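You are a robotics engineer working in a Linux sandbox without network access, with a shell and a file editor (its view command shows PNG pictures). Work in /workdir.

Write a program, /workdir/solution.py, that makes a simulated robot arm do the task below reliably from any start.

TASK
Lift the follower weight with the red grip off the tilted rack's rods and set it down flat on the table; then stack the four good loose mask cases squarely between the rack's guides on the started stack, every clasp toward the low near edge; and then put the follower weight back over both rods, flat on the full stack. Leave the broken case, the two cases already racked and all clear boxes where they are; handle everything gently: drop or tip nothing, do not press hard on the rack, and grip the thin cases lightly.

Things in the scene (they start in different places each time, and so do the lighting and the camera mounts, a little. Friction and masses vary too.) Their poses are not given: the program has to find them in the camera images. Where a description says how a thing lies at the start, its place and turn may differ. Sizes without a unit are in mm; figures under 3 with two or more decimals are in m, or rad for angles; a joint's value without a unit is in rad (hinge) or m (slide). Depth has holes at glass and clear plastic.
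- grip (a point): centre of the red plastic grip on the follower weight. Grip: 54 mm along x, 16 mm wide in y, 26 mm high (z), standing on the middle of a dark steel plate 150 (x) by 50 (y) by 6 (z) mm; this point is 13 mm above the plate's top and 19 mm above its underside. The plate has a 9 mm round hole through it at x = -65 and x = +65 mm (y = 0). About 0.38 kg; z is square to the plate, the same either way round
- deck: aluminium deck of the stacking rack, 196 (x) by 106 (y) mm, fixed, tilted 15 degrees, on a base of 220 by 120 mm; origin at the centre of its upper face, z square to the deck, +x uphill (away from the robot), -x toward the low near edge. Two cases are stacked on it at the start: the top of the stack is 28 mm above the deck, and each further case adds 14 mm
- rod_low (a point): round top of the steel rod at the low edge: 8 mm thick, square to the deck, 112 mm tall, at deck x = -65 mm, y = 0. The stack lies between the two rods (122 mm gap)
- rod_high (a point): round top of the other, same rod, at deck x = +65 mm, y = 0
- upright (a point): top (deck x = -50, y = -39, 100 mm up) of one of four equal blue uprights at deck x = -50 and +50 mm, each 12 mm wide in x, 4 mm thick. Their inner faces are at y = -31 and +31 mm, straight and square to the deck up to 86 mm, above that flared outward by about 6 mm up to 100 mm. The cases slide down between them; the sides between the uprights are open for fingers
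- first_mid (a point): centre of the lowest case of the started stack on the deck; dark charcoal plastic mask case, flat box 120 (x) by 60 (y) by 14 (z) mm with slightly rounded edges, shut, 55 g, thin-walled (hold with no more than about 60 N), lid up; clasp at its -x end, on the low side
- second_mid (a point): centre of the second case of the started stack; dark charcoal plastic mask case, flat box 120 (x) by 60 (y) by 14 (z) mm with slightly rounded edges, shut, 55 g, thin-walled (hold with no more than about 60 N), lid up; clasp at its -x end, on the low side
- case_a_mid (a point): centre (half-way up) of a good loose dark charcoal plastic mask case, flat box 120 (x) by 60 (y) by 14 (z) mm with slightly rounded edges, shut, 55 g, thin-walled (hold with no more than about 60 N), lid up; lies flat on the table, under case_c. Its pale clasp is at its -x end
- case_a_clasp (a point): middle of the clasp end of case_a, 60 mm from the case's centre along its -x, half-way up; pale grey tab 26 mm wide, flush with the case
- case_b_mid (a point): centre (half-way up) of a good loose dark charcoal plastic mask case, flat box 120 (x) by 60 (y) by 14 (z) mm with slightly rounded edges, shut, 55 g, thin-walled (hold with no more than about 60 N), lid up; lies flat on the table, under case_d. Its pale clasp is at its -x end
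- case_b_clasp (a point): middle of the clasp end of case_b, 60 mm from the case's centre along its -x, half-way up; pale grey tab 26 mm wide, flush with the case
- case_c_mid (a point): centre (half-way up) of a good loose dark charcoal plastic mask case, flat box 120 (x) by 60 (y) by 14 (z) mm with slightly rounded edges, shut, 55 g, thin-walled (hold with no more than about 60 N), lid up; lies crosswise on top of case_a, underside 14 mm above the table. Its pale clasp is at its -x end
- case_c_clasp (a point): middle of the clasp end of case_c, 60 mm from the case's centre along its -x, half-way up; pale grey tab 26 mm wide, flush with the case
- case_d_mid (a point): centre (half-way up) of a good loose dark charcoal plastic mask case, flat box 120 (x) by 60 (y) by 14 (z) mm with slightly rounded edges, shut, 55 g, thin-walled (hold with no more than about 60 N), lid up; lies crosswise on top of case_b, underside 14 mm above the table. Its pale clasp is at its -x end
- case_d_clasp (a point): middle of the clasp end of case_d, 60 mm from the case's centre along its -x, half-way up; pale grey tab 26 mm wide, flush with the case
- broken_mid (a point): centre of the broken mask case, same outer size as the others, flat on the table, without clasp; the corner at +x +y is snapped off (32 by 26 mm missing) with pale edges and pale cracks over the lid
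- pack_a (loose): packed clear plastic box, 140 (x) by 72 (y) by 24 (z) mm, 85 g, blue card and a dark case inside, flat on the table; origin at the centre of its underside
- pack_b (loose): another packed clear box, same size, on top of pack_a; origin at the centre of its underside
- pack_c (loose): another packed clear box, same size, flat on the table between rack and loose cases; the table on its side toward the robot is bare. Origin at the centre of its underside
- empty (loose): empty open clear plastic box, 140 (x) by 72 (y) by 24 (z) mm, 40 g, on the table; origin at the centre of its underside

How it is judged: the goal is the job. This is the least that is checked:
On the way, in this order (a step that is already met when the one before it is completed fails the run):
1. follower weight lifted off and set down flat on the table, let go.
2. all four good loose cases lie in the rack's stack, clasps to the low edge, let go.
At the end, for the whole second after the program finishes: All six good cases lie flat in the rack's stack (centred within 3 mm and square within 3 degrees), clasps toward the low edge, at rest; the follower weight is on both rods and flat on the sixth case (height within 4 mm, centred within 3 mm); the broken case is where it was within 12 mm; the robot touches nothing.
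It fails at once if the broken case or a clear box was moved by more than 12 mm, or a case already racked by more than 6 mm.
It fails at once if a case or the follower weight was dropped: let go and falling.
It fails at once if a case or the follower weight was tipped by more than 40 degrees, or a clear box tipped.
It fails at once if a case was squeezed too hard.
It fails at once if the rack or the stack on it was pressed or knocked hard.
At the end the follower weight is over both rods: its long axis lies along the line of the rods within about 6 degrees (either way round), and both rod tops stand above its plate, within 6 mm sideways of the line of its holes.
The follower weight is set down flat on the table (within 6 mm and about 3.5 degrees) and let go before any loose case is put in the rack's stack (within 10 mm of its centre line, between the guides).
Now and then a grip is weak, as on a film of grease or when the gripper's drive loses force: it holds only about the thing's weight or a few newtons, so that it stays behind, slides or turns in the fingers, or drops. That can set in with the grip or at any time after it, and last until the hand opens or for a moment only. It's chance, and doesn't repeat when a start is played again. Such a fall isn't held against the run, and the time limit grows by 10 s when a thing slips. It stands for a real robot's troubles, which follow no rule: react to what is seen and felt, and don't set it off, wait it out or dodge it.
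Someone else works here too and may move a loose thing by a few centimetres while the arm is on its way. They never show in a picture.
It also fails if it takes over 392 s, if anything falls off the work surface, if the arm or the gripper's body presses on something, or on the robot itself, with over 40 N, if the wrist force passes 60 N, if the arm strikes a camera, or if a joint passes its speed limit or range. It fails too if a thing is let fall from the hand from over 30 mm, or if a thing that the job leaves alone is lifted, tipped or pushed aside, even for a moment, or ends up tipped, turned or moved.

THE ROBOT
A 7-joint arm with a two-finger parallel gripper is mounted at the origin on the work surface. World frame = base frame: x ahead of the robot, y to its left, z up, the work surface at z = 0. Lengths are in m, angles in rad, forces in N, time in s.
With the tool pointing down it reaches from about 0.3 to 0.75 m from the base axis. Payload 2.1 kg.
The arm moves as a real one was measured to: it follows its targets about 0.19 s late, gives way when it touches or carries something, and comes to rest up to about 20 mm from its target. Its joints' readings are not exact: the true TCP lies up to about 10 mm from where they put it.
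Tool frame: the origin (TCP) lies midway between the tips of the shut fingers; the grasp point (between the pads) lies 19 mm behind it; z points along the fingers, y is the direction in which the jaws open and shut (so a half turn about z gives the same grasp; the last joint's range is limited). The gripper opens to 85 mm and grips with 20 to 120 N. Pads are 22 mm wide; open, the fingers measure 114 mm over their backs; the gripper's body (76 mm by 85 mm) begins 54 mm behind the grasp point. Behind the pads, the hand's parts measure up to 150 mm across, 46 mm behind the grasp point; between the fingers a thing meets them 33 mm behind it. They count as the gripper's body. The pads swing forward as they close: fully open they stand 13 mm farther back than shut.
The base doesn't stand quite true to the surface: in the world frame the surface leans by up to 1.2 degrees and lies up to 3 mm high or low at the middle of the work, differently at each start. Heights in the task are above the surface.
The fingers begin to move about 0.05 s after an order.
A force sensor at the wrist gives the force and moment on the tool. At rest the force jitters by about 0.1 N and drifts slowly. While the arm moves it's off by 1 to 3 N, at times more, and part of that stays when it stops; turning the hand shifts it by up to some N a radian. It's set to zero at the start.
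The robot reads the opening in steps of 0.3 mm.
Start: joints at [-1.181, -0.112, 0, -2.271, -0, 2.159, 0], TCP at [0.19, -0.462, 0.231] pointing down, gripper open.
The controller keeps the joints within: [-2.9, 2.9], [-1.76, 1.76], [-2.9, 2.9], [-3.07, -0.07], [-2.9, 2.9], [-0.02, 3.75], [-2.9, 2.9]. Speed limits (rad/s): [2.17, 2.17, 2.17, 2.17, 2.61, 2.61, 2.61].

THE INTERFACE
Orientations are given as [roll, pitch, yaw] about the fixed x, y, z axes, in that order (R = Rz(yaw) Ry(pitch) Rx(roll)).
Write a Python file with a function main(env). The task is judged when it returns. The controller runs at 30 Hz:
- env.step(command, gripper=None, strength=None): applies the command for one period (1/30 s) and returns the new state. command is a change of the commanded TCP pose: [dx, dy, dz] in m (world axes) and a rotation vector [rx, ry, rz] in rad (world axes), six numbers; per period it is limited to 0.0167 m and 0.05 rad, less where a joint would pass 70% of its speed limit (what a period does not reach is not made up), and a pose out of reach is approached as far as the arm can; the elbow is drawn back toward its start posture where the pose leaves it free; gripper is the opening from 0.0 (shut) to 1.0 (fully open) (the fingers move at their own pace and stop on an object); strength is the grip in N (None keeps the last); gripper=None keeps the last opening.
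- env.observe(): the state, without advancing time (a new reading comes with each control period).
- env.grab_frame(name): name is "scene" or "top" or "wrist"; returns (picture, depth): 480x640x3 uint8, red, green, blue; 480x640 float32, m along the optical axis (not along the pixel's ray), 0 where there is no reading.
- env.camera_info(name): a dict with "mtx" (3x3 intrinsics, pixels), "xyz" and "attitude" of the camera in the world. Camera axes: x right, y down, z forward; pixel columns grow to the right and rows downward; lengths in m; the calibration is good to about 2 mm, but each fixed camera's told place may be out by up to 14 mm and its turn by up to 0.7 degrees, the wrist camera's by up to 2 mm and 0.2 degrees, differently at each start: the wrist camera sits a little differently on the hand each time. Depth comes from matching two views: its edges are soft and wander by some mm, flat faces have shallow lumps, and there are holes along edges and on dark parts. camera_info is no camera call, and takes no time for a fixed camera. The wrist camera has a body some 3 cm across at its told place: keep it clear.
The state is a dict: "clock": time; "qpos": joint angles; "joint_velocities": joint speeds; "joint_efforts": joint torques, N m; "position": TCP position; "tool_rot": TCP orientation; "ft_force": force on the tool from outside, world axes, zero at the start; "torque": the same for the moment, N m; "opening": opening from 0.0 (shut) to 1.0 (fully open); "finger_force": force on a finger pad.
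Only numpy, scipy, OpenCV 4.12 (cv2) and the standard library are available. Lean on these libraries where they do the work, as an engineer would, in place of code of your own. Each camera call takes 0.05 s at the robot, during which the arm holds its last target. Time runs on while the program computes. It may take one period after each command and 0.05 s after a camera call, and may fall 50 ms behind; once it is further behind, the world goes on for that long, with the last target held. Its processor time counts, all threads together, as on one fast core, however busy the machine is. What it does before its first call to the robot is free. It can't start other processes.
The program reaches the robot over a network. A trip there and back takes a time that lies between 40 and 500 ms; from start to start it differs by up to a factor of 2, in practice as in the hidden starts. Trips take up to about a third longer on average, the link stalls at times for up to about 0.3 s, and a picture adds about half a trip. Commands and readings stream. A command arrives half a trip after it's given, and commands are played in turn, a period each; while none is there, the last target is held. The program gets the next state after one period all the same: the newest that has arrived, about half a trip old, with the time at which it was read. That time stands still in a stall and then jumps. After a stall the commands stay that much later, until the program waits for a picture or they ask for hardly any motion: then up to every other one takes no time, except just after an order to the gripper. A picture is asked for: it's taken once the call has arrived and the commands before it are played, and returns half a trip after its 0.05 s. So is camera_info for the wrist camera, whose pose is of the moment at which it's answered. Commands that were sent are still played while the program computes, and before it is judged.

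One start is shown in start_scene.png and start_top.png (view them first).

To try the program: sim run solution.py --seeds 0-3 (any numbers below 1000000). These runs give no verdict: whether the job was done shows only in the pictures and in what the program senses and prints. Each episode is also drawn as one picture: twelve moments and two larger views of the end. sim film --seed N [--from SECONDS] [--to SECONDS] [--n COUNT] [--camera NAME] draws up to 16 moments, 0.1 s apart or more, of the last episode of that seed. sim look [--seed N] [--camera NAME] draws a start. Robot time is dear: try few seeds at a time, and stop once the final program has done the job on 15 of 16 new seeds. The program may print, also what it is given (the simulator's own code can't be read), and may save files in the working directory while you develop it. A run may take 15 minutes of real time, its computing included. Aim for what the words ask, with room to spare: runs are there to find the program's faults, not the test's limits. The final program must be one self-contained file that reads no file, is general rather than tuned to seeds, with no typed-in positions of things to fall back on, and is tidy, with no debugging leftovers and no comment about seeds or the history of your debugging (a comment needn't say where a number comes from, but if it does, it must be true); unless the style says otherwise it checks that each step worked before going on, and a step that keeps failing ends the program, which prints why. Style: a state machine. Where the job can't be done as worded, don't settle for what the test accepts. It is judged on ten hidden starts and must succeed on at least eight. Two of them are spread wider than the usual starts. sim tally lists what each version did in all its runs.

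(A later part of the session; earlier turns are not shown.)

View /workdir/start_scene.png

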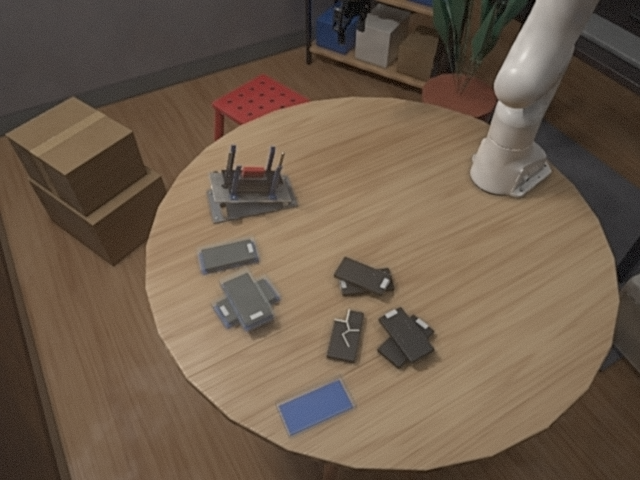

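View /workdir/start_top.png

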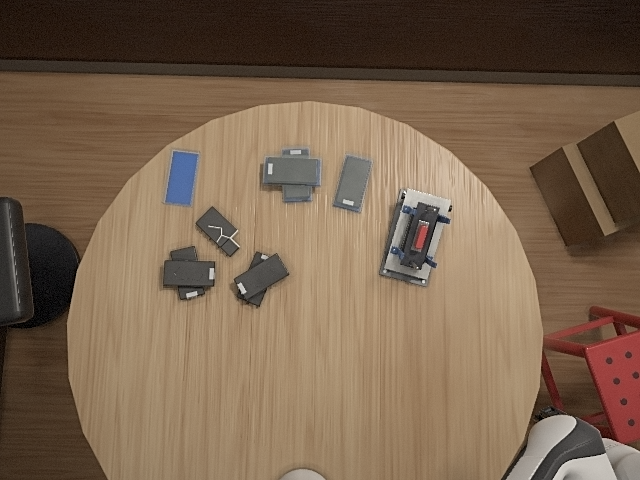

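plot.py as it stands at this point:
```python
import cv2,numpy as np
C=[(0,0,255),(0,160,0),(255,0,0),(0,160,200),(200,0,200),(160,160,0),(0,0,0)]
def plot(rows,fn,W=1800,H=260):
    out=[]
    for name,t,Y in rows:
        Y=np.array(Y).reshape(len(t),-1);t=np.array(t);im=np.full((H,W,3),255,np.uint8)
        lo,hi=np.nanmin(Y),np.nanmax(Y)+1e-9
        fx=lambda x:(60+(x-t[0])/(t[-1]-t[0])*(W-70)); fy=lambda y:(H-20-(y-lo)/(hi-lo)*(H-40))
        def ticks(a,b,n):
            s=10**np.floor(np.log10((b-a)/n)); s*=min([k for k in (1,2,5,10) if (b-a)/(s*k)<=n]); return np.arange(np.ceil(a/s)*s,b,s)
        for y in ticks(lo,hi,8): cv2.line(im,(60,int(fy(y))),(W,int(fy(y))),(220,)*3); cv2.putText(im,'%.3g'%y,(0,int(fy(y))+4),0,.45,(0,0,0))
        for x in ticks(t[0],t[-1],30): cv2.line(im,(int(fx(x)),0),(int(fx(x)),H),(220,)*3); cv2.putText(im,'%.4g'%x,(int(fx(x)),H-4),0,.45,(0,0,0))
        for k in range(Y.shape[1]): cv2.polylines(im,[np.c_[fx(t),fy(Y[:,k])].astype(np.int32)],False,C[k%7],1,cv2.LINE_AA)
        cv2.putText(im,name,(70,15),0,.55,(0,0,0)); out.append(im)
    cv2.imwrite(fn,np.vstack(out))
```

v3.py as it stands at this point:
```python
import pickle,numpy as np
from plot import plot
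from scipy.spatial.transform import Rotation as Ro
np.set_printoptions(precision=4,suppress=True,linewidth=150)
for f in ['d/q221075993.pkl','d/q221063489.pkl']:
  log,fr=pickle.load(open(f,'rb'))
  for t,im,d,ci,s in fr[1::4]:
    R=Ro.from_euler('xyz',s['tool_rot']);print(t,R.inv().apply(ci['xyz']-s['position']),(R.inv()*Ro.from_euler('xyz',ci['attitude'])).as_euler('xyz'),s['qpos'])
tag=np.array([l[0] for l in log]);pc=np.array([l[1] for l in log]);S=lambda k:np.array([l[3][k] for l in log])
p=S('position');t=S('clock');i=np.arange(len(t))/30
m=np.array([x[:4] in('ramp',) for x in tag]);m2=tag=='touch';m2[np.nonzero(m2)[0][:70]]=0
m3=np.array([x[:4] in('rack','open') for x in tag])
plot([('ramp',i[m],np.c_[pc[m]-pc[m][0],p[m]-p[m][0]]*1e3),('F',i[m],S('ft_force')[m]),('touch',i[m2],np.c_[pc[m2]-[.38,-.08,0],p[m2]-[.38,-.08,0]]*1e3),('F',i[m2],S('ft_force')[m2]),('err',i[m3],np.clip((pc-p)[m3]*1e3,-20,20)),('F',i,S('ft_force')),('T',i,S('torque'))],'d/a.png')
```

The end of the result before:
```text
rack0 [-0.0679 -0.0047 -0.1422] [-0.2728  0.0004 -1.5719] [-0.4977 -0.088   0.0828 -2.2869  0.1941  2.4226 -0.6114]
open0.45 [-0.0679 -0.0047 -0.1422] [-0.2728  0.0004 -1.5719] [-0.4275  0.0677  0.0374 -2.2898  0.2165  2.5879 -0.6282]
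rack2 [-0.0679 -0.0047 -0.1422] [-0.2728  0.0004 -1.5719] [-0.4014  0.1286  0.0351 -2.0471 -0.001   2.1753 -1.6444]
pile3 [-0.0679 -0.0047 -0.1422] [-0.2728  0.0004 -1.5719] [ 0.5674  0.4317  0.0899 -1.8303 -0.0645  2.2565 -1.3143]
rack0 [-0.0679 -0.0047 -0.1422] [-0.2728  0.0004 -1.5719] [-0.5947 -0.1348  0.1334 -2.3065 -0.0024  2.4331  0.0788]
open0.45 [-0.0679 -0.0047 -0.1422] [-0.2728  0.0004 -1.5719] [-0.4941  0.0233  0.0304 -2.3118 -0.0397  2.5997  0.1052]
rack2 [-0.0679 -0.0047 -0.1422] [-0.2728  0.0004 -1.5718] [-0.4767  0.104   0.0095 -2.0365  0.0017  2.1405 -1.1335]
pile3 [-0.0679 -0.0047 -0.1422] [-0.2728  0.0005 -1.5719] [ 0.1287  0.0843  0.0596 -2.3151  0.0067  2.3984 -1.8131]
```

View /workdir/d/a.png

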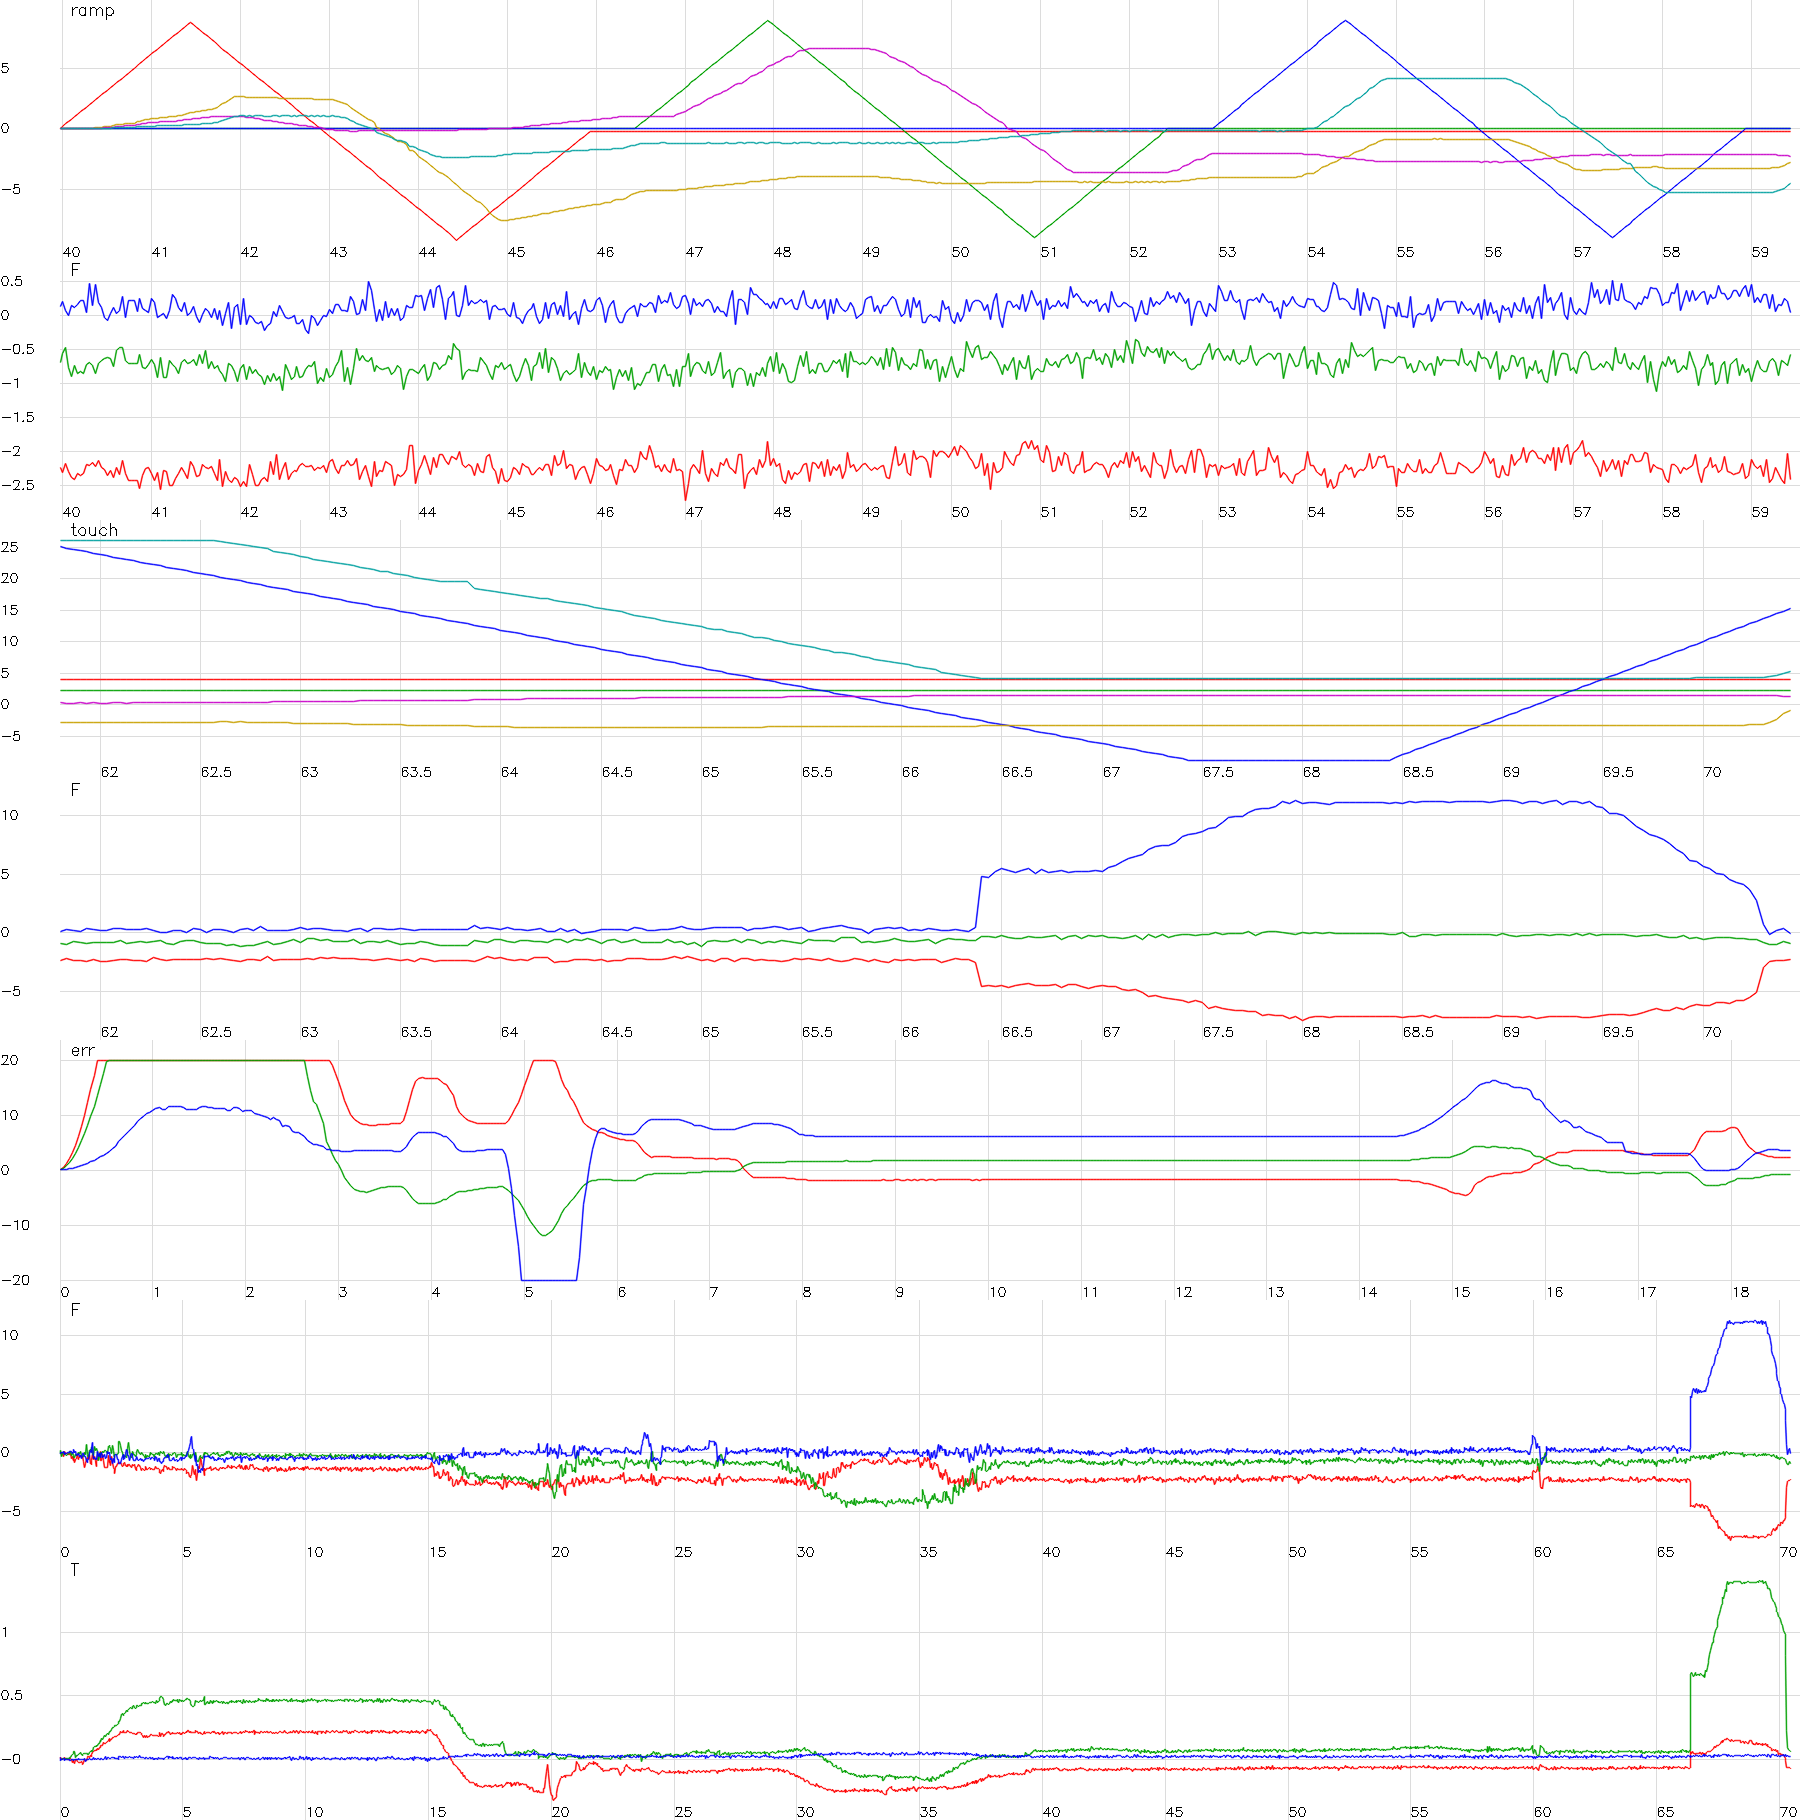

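```bash
cd /workdir; cat > kin.py <<'E'
import numpy as np
from scipy.spatial.transform import Rotation as Ro
DH=[(0,.333,0),(0,0,-np.pi/2),(0,.316,np.pi/2),(.0825,0,np.pi/2),(-.0825,.384,-np.pi/2),(0,0,np.pi/2),(.088,0,np.pi/2)]
def fk(q,L=0.107+.17):
    T=np.eye(4);Z=[];O=[]
    for (a,d,al),t in zip(DH,q):
        c,s,ca,sa=np.cos(t),np.sin(t),np.cos(al),np.sin(al)
        T=T@np.array([[c,-s,0,a],[s*ca,c*ca,-sa,-d*sa],[s*sa,c*sa,ca,d*ca],[0,0,0,1]]);Z.append(T[:3,2]);O.append(T[:3,3])
    p=T[:3,3]+L*T[:3,2];Z=np.array(Z)
    return p,T[:3,:3],np.vstack([np.cross(Z,p-np.array(O)).T,Z.T])
E
cat > v4.py <<'E'
import pickle,numpy as np
from plot import plot
from kin import *
np.set_printoptions(precision=5,suppress=True,linewidth=150)
log,fr=pickle.load(open('d/q221063489.pkl','rb'))
for l in log[::500]:
    s=l[3];p,R,J=fk(s['qpos'],0); print(R.T@(s['position']-p),Ro.from_matrix(R.T@Ro.from_euler('xyz',s['tool_rot']).as_matrix()).as_rotvec())
t=np.array([l[3]['clock'] for l in log]);print(t[:40]);print(np.diff(t)[100:160])
E
python3 v4.py
```

```text
[-0.     -0.      0.2804] [ 0. -0.  0.]
[ 0.     -0.      0.2804] [ 0.  0. -0.]
[0.     0.     0.2804] [-0.  0. -0.]
[ 0.     -0.      0.2804] [ 0.  0. -0.]
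[ 0.     -0.      0.2804] [ 0.  0. -0.]
[0.2667 0.3333 0.3583 0.3917 0.4417 0.475  0.5167 0.55   0.5667 0.6    0.6583 0.6917 0.7167 0.7167 0.7667 0.7917 0.825  0.85   0.8833 0.9583 0.9833
 1.0167 1.0583 1.0917 1.1083 1.1333 1.1667 1.1917 1.225  1.275  1.3083 1.325  1.3583 1.425  1.4583 1.4583 1.4917 1.525  1.5583 1.5917]
[0.0333 0.025  0.0334 0.0416 0.0334 0.0166 0.0167 0.0333 0.075  0.0334 0.0333 0.0167 0.0333 0.05   0.0333 0.025  0.0334 0.0333 0.0333 0.0334 0.0333
 0.0333 0.0334 0.0333 0.0083 0.0334 0.0333 0.0583 0.0417 0.0333 0.025  0.0334 0.0333 0.0333 0.0417 0.0333 0.025  0.0334 0.025  0.0083 0.0333 0.0584
 0.0333 0.6917 0.0333 0.0333 0.0334 0.0333 0.0333 0.0334 0.0416 0.0334 0.0333 0.0333 0.025  0.025  0.0334 0.0333 0.0333 0.0417]
```

```bash
cd /workdir; sed -i 's/L=0.107+.17/L=0.2804/' kin.py; cat > v5.py <<'E'
import pickle,numpy as np,sys
from plot import plot
from kin import *
np.set_printoptions(precision=4,suppress=True,linewidth=150)
q0=np.array([-1.181,-0.112,0,-2.271,0,2.159,0])
print(fk(q0)[0])
def emul(log,k):
    q=q0.copy();Q=[];pp=log[0][3]['position'];Rp=Ro.from_euler('xyz',log[0][3]['tool_rot'])
    p,R,_=fk(q);R=Ro.from_matrix(R)
    for l in log:
        Rn=Ro.from_rotvec(l[2]);p=p+l[1]-pp;R=Rn*Rp.inv()*R;pp=l[1];Rp=Rn
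        for it in range(2):
            a,B,J=fk(q);Ji=np.linalg.pinv(J)
            q=q+Ji@np.r_[p-a,(R*Ro.from_matrix(B).inv()).as_rotvec()]+(it==0)*k*(np.eye(7)-Ji@J)@(q0-q)
        Q.append(q)
    return np.array(Q)
if __name__=='__main__':
  for n,f in enumerate(['d/q221063489.pkl','d/q221075993.pkl']):
    log,fr=pickle.load(open(f,'rb'))
    S=lambda k:np.array([l[3][k] for l in log]);q=S('qpos');i=np.arange(len(q))/30
    for k in (0,.003,.01,.03,.1,.3): 
        Q=emul(log,k);print(k,np.median(np.abs(Q[:-13]-q[13:]),0))
    Q=emul(log,.1)
    v=np.gradient(q,axis=0)*30
    plot([('j%d'%(j+1),i[13:],np.c_[np.clip((Q[:-13]-q[13:])[:,j]*1e3,-30,30),np.tanh(v[13:,j]/.005)*5]) for j in range(7)],'d/%s.png'%'ab'[n])
E
python3 v5.py
```

View /workdir/d/a.png

```text
[ 0.19   -0.4624  0.2314]
0 [0.9658 0.0784 0.8986 0.0197 0.2922 0.0296 0.2181]
0.003 [0.481  0.029  0.4866 0.0115 0.1409 0.0105 0.0916]
0.01 [0.4184 0.0267 0.426  0.0111 0.1207 0.0105 0.08  ]
0.03 [0.4028 0.0256 0.4274 0.0107 0.1165 0.0105 0.0721]
0.1 [0.4016 0.0257 0.4267 0.0106 0.116  0.0105 0.0716]
0.3 [0.4017 0.0257 0.4266 0.0106 0.1158 0.0105 0.0716]
0 [0.7762 0.0934 0.784  0.0205 0.4186 0.029  0.2609]
0.003 [0.46   0.0288 0.4644 0.0148 0.1815 0.0129 0.1304]
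0.01 [0.4267 0.0259 0.4444 0.0159 0.1644 0.0132 0.116 ]
0.03 [0.4175 0.0255 0.4445 0.0163 0.1638 0.0131 0.1138]
0.1 [0.4152 0.0257 0.4453 0.0165 0.1637 0.0133 0.1135]
0.3 [0.4139 0.0258 0.4451 0.0165 0.1637 0.0133 0.1134]
```

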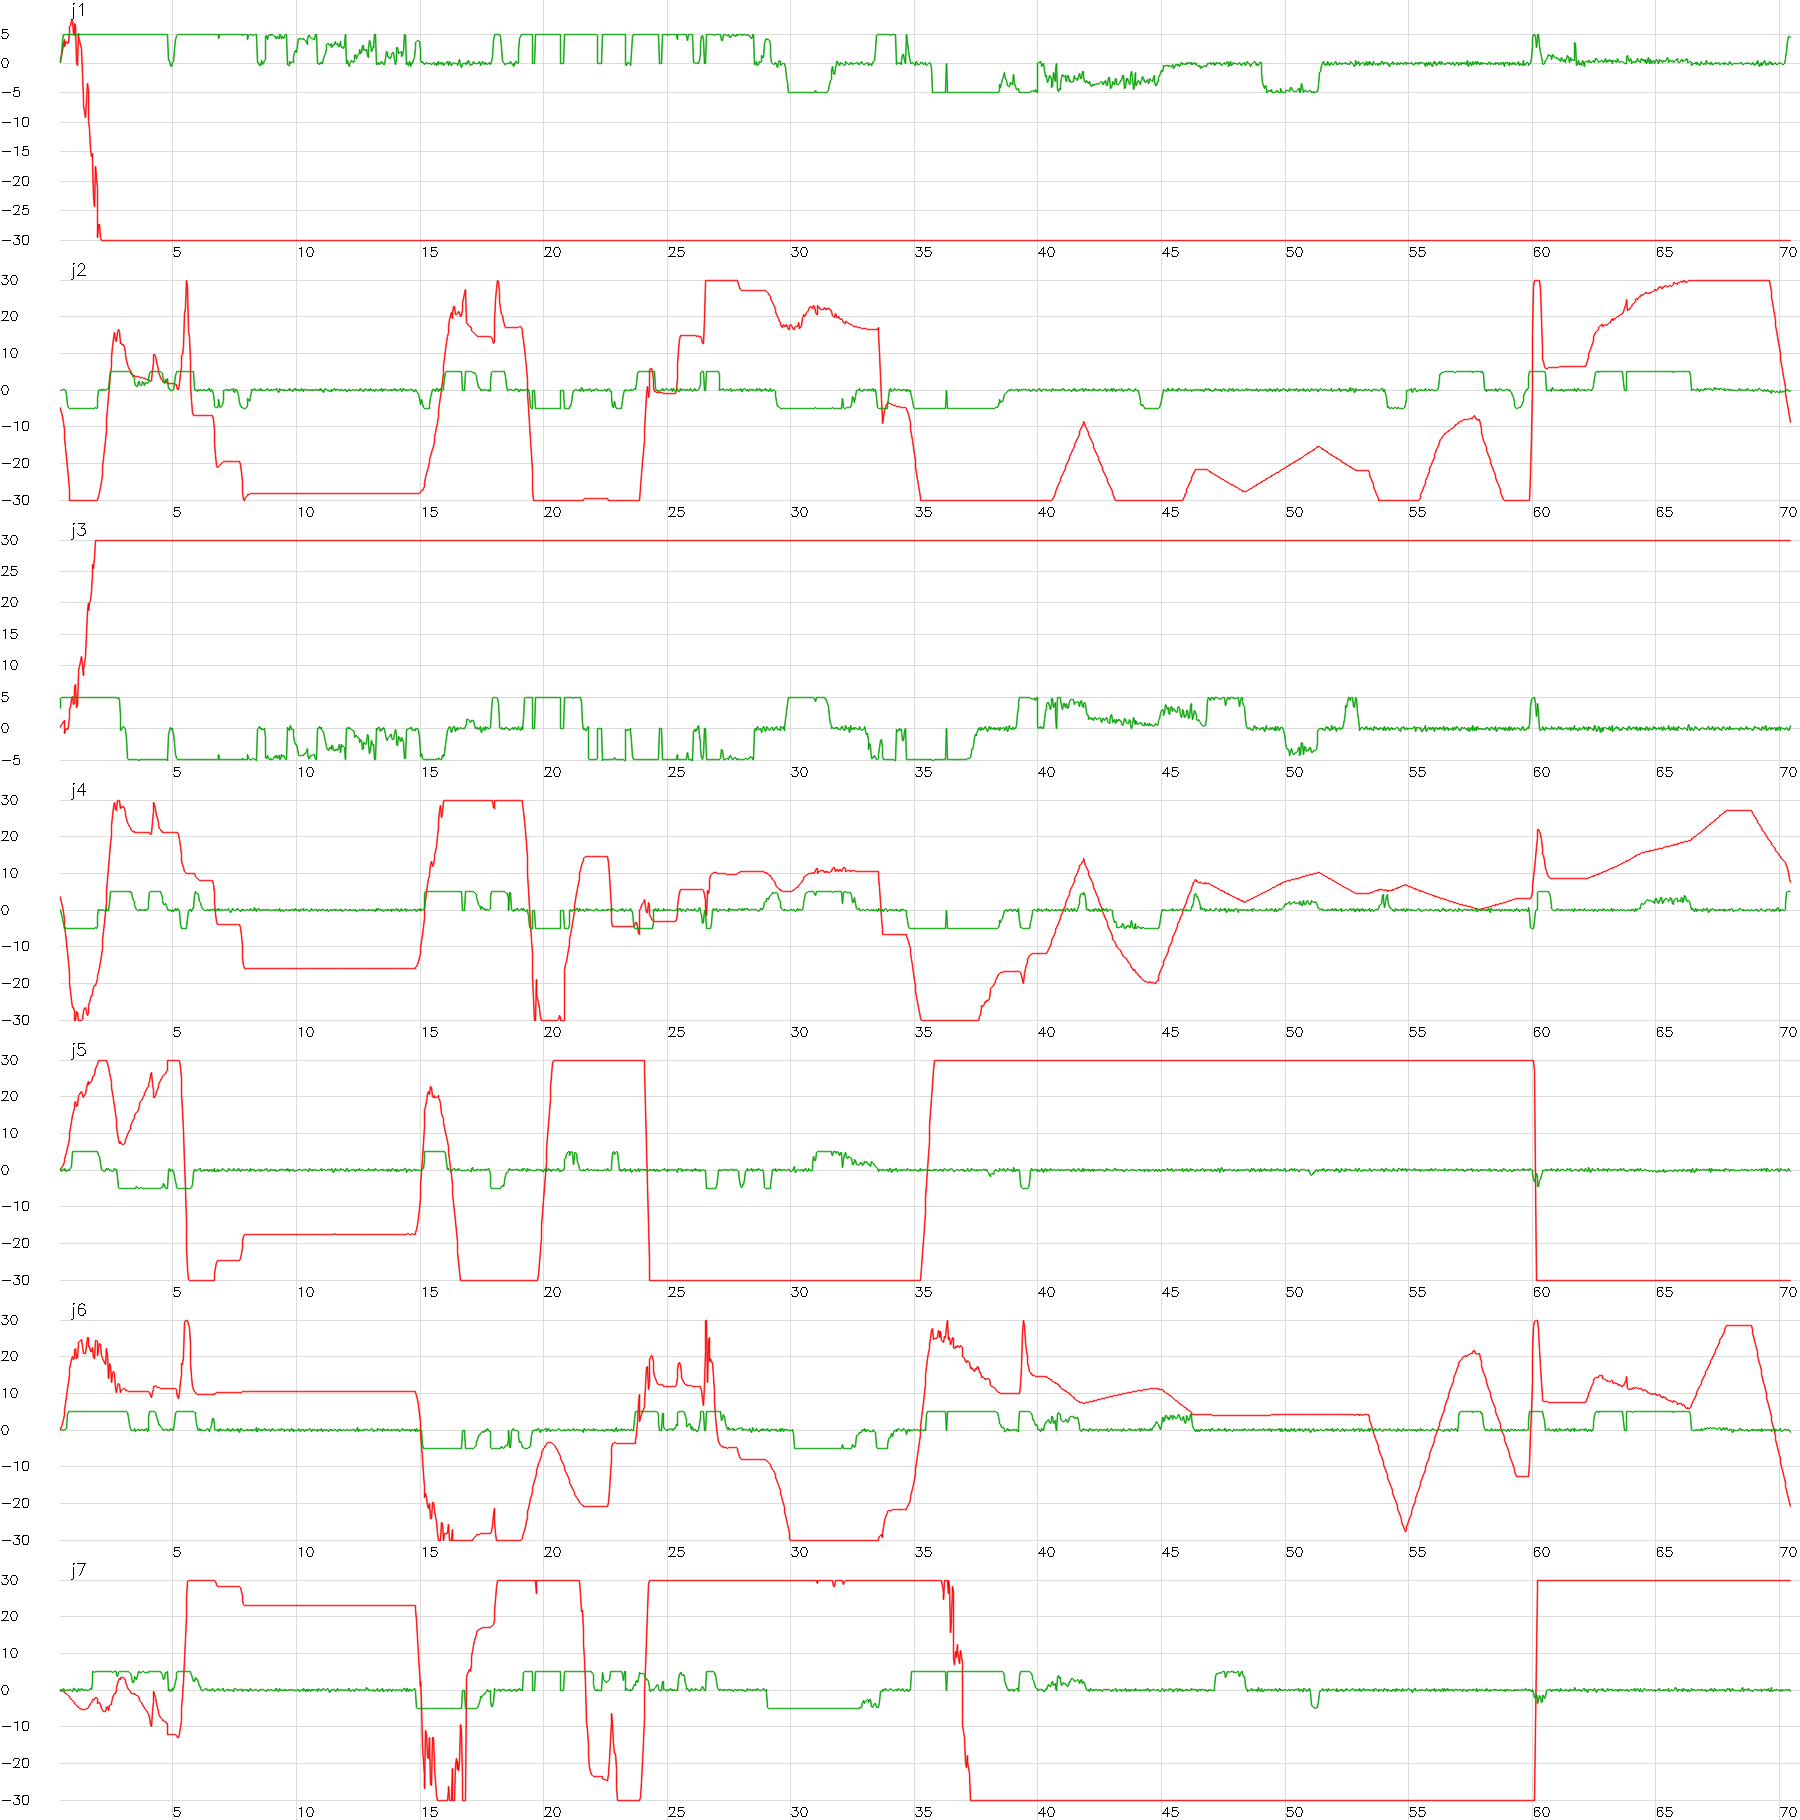

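```bash
cd /workdir; cat > v5.py <<'E'
import pickle,numpy as np,sys
from plot import plot
from kin import *
np.set_printoptions(precision=3,suppress=True,linewidth=170)
q0=np.array([-1.181,-0.112,0,-2.271,0,2.159,0])
def emul(log,k):
    q=q0.copy();Q=[];pp=log[0][3]['position'];Rp=Ro.from_euler('xyz',log[0][3]['tool_rot'])
    p,R,_=fk(q);R=Ro.from_matrix(R)
    for l in log:
        Rn=Ro.from_rotvec(l[2]);p=p+l[1]-pp;R=Rn*Rp.inv()*R;pp=l[1];Rp=Rn
        for it in range(2):
            a,B,J=fk(q);Ji=np.linalg.pinv(J)
            q=q+Ji@np.r_[p-a,(R*Ro.from_matrix(B).inv()).as_rotvec()]+(it==0)*k*(np.eye(7)-Ji@J)@((q0-q)*(np.arange(7)==2))
        Q.append(q)
    return np.array(Q)
if __name__=='__main__':
  for n,f in enumerate(['d/q221063489.pkl','d/q221075993.pkl']):
    log,fr=pickle.load(open(f,'rb'))
    S=lambda k:np.array([l[3][k] for l in log]);q=S('qpos');i=np.arange(len(q))/30
    for k in (.01,.02,.03,.05,.1,.3): 
        Q=emul(log,k);print(k,np.median(np.abs(Q[:-13]-q[13:]),0))
    Q=emul(log,.033)
    plot([('j%d'%(j+1),i[13:],np.c_[Q[:-13,j],q[13:,j]]) for j in (0,2,4)]+[('tau%d'%(j+1),i,S('joint_efforts')[:,j]) for j in (0,1,3,5)],'d/%s.png'%'ab'[n])
E
python3 v5.py
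```

View /workdir/d/a.png

```text
0.01 [0.032 0.016 0.034 0.01  0.014 0.012 0.015]
0.02 [0.007 0.017 0.006 0.01  0.016 0.012 0.018]
0.03 [0.014 0.017 0.012 0.01  0.015 0.012 0.018]
0.05 [0.017 0.017 0.016 0.01  0.014 0.012 0.019]
0.1 [0.02  0.017 0.018 0.01  0.014 0.013 0.019]
0.3 [0.021 0.017 0.021 0.01  0.014 0.013 0.019]
0.01 [0.018 0.014 0.023 0.015 0.017 0.015 0.025]
0.02 [0.01  0.014 0.011 0.014 0.019 0.015 0.019]
0.03 [0.02  0.015 0.017 0.014 0.019 0.015 0.019]
0.05 [0.032 0.015 0.029 0.014 0.02  0.015 0.019]
0.1 [0.035 0.015 0.033 0.014 0.021 0.015 0.018]
0.3 [0.037 0.015 0.035 0.014 0.021 0.015 0.018]
```

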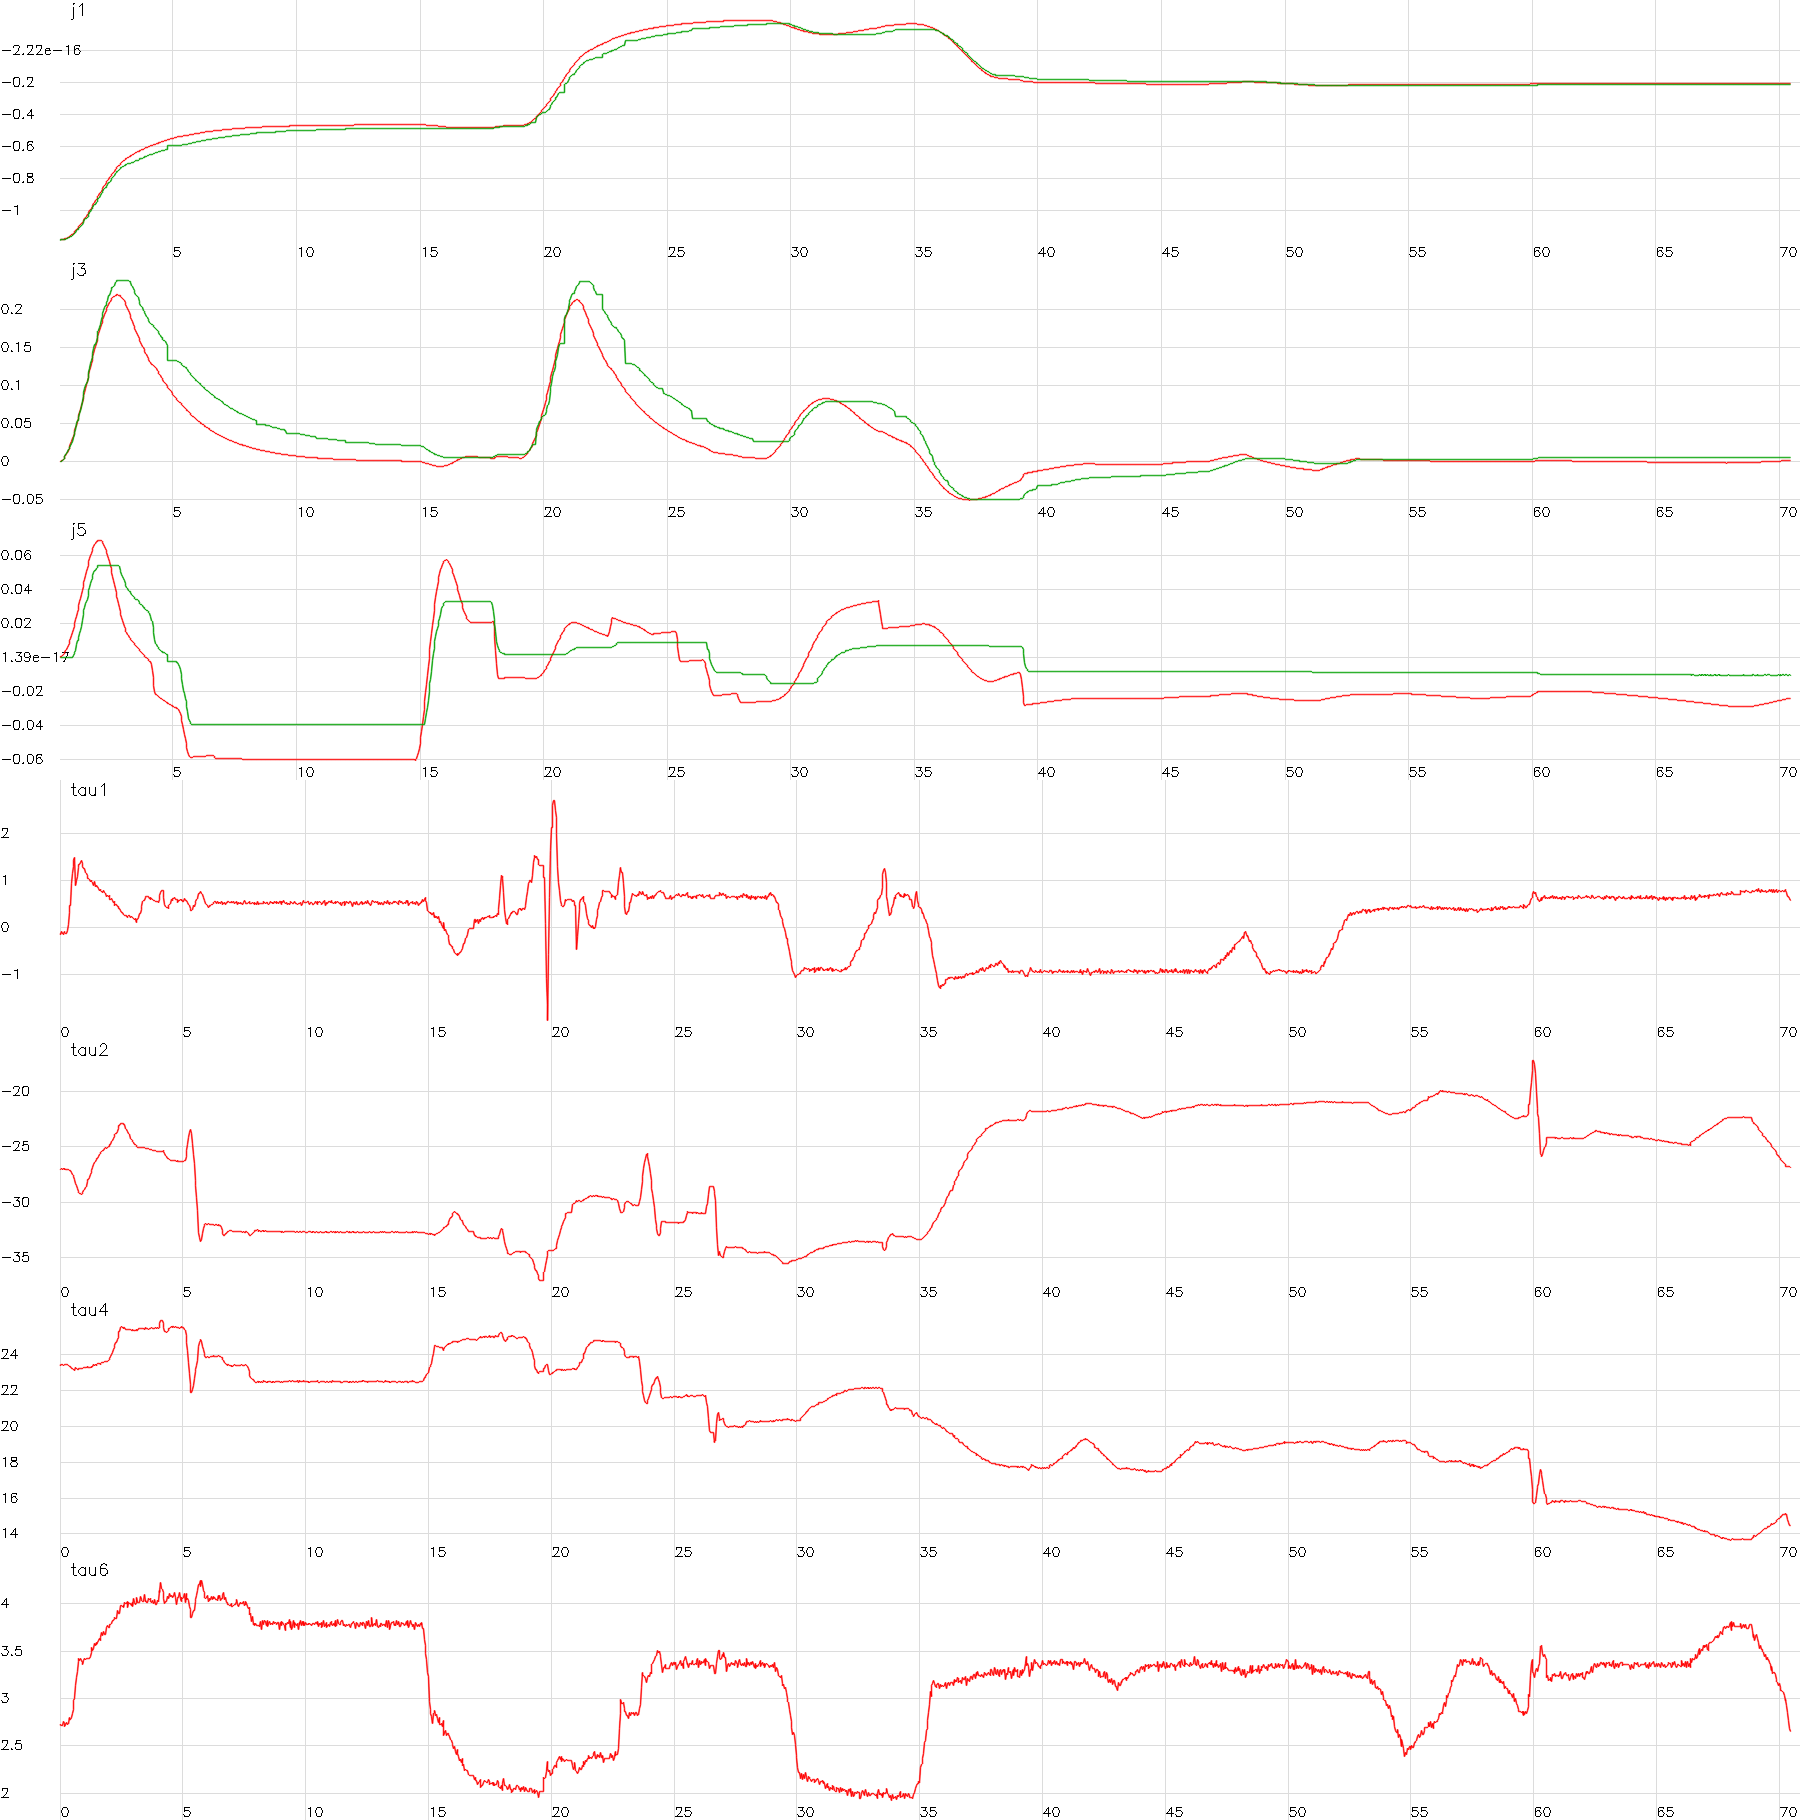

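```bash
cd /workdir; cat > v6.py <<'E'
from v5 import *
from scipy.optimize import least_squares
def grav(q):
    T=np.eye(4);Ts=[]
    for (a,d,al),t in zip(DH,q):
        c,s,ca,sa=np.cos(t),np.sin(t),np.cos(al),np.sin(al)
        T=T@np.array([[c,-s,0,a],[s*ca,c*ca,-sa,-d*sa],[s*sa,c*sa,ca,d*ca],[0,0,0,1]]);Ts.append(T)
    Y=np.zeros((7,28))
    for k,T in enumerate(Ts):
        for j in range(k+1):
            z=Ts[j][:3,2];w=np.cross([0,0,9.81],z)
            Y[j,4*k]=w@(T[:3,3]-Ts[j][:3,3]);Y[j,4*k+1:4*k+4]=w@T[:3,:3]
    return Y
D=[]
for n,f in enumerate(['d/q221063489.pkl','d/q221075993.pkl']):
    log,fr=pickle.load(open(f,'rb'))
    S=lambda k:np.array([l[3][k] for l in log]);q=S('qpos');tau=S('joint_efforts');pc=np.array([np.r_[l[1]] for l in log]);rc=Ro.from_rotvec([l[2] for l in log])
    sp=np.r_[0,np.linalg.norm(np.diff(pc,axis=0),axis=1)+.2*(rc[1:]*rc[:-1].inv()).magnitude()]
    idx=[i for i in range(24,len(q)-1,2) if sp[i-22:i+1].max()<.00021 and not(log[i][0]=='touch')]
    D.append((log,q,tau,idx,S('joint_velocities')))
for k in (.015,.02,.025):
 QQ=[emul(d[0],k) for d in D]
 for L in (0.107,0.2,.2804):
  A=[];b=[]
  for n,(log,q,tau,idx,v) in enumerate(D):
    for i in idx:
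        e=QQ[n][i-[13,15][n]]-q[i];J=fk(q[i],L)[2]
        B=np.zeros((7,14));B[:,7*n:7*n+7]=np.eye(7)
        A.append(np.c_[np.diag(e),J[:3].T@J[:3]@e,J[3:].T@J[3:]@e,B,grav(q[i])]);b.append(tau[i])
  A=np.vstack(A);b=np.hstack(b);x=np.linalg.lstsq(A,b,rcond=1e-6)[0]
  print(k,L,x[:9],(A@x-b).reshape(-1,7).std(0))
E
python3 v6.py
```

```text
0.015 0.107 [-11.78   26.019  -2.455  20.454  12.802  24.782   6.181 439.858  19.174] [0.486 0.181 0.334 0.082 0.155 0.049 0.047]
0.015 0.2 [-12.647  35.925  -2.05   22.003  12.919  24.737   7.773 362.863  16.159] [0.516 0.182 0.343 0.103 0.151 0.091 0.048]
0.015 0.2804 [-13.147  42.175  -0.778  27.453  12.251  22.71    8.736 275.559  14.331] [0.55  0.172 0.359 0.141 0.151 0.108 0.051]
0.02 0.107 [ 37.944  29.008  22.014  23.893  22.497  25.59    8.984 388.318  15.882] [0.367 0.141 0.286 0.075 0.117 0.034 0.034]
0.02 0.2 [ 40.073  37.835  22.005  25.15   22.56   25.685  10.84  320.463  12.802] [0.395 0.139 0.298 0.091 0.116 0.069 0.038]
0.02 0.2804 [ 42.082  43.402  22.379  29.634  21.754  24.052  12.081 245.72   10.738] [0.423 0.128 0.314 0.129 0.12  0.085 0.043]
0.025 0.107 [ 32.318  29.216  31.101  24.333  29.672  25.02    9.392 380.031  16.298] [0.133 0.08  0.197 0.07  0.079 0.033 0.03 ]
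0.025 0.2 [ 34.224  37.649  30.687  24.937  29.806  25.291  11.428 320.921  13.125] [0.157 0.084 0.215 0.09  0.075 0.068 0.031]
0.025 0.2804 [ 35.875  43.164  30.043  28.949  28.951  23.786  12.886 251.129  10.845] [0.189 0.085 0.24  0.129 0.08  0.086 0.036]
```

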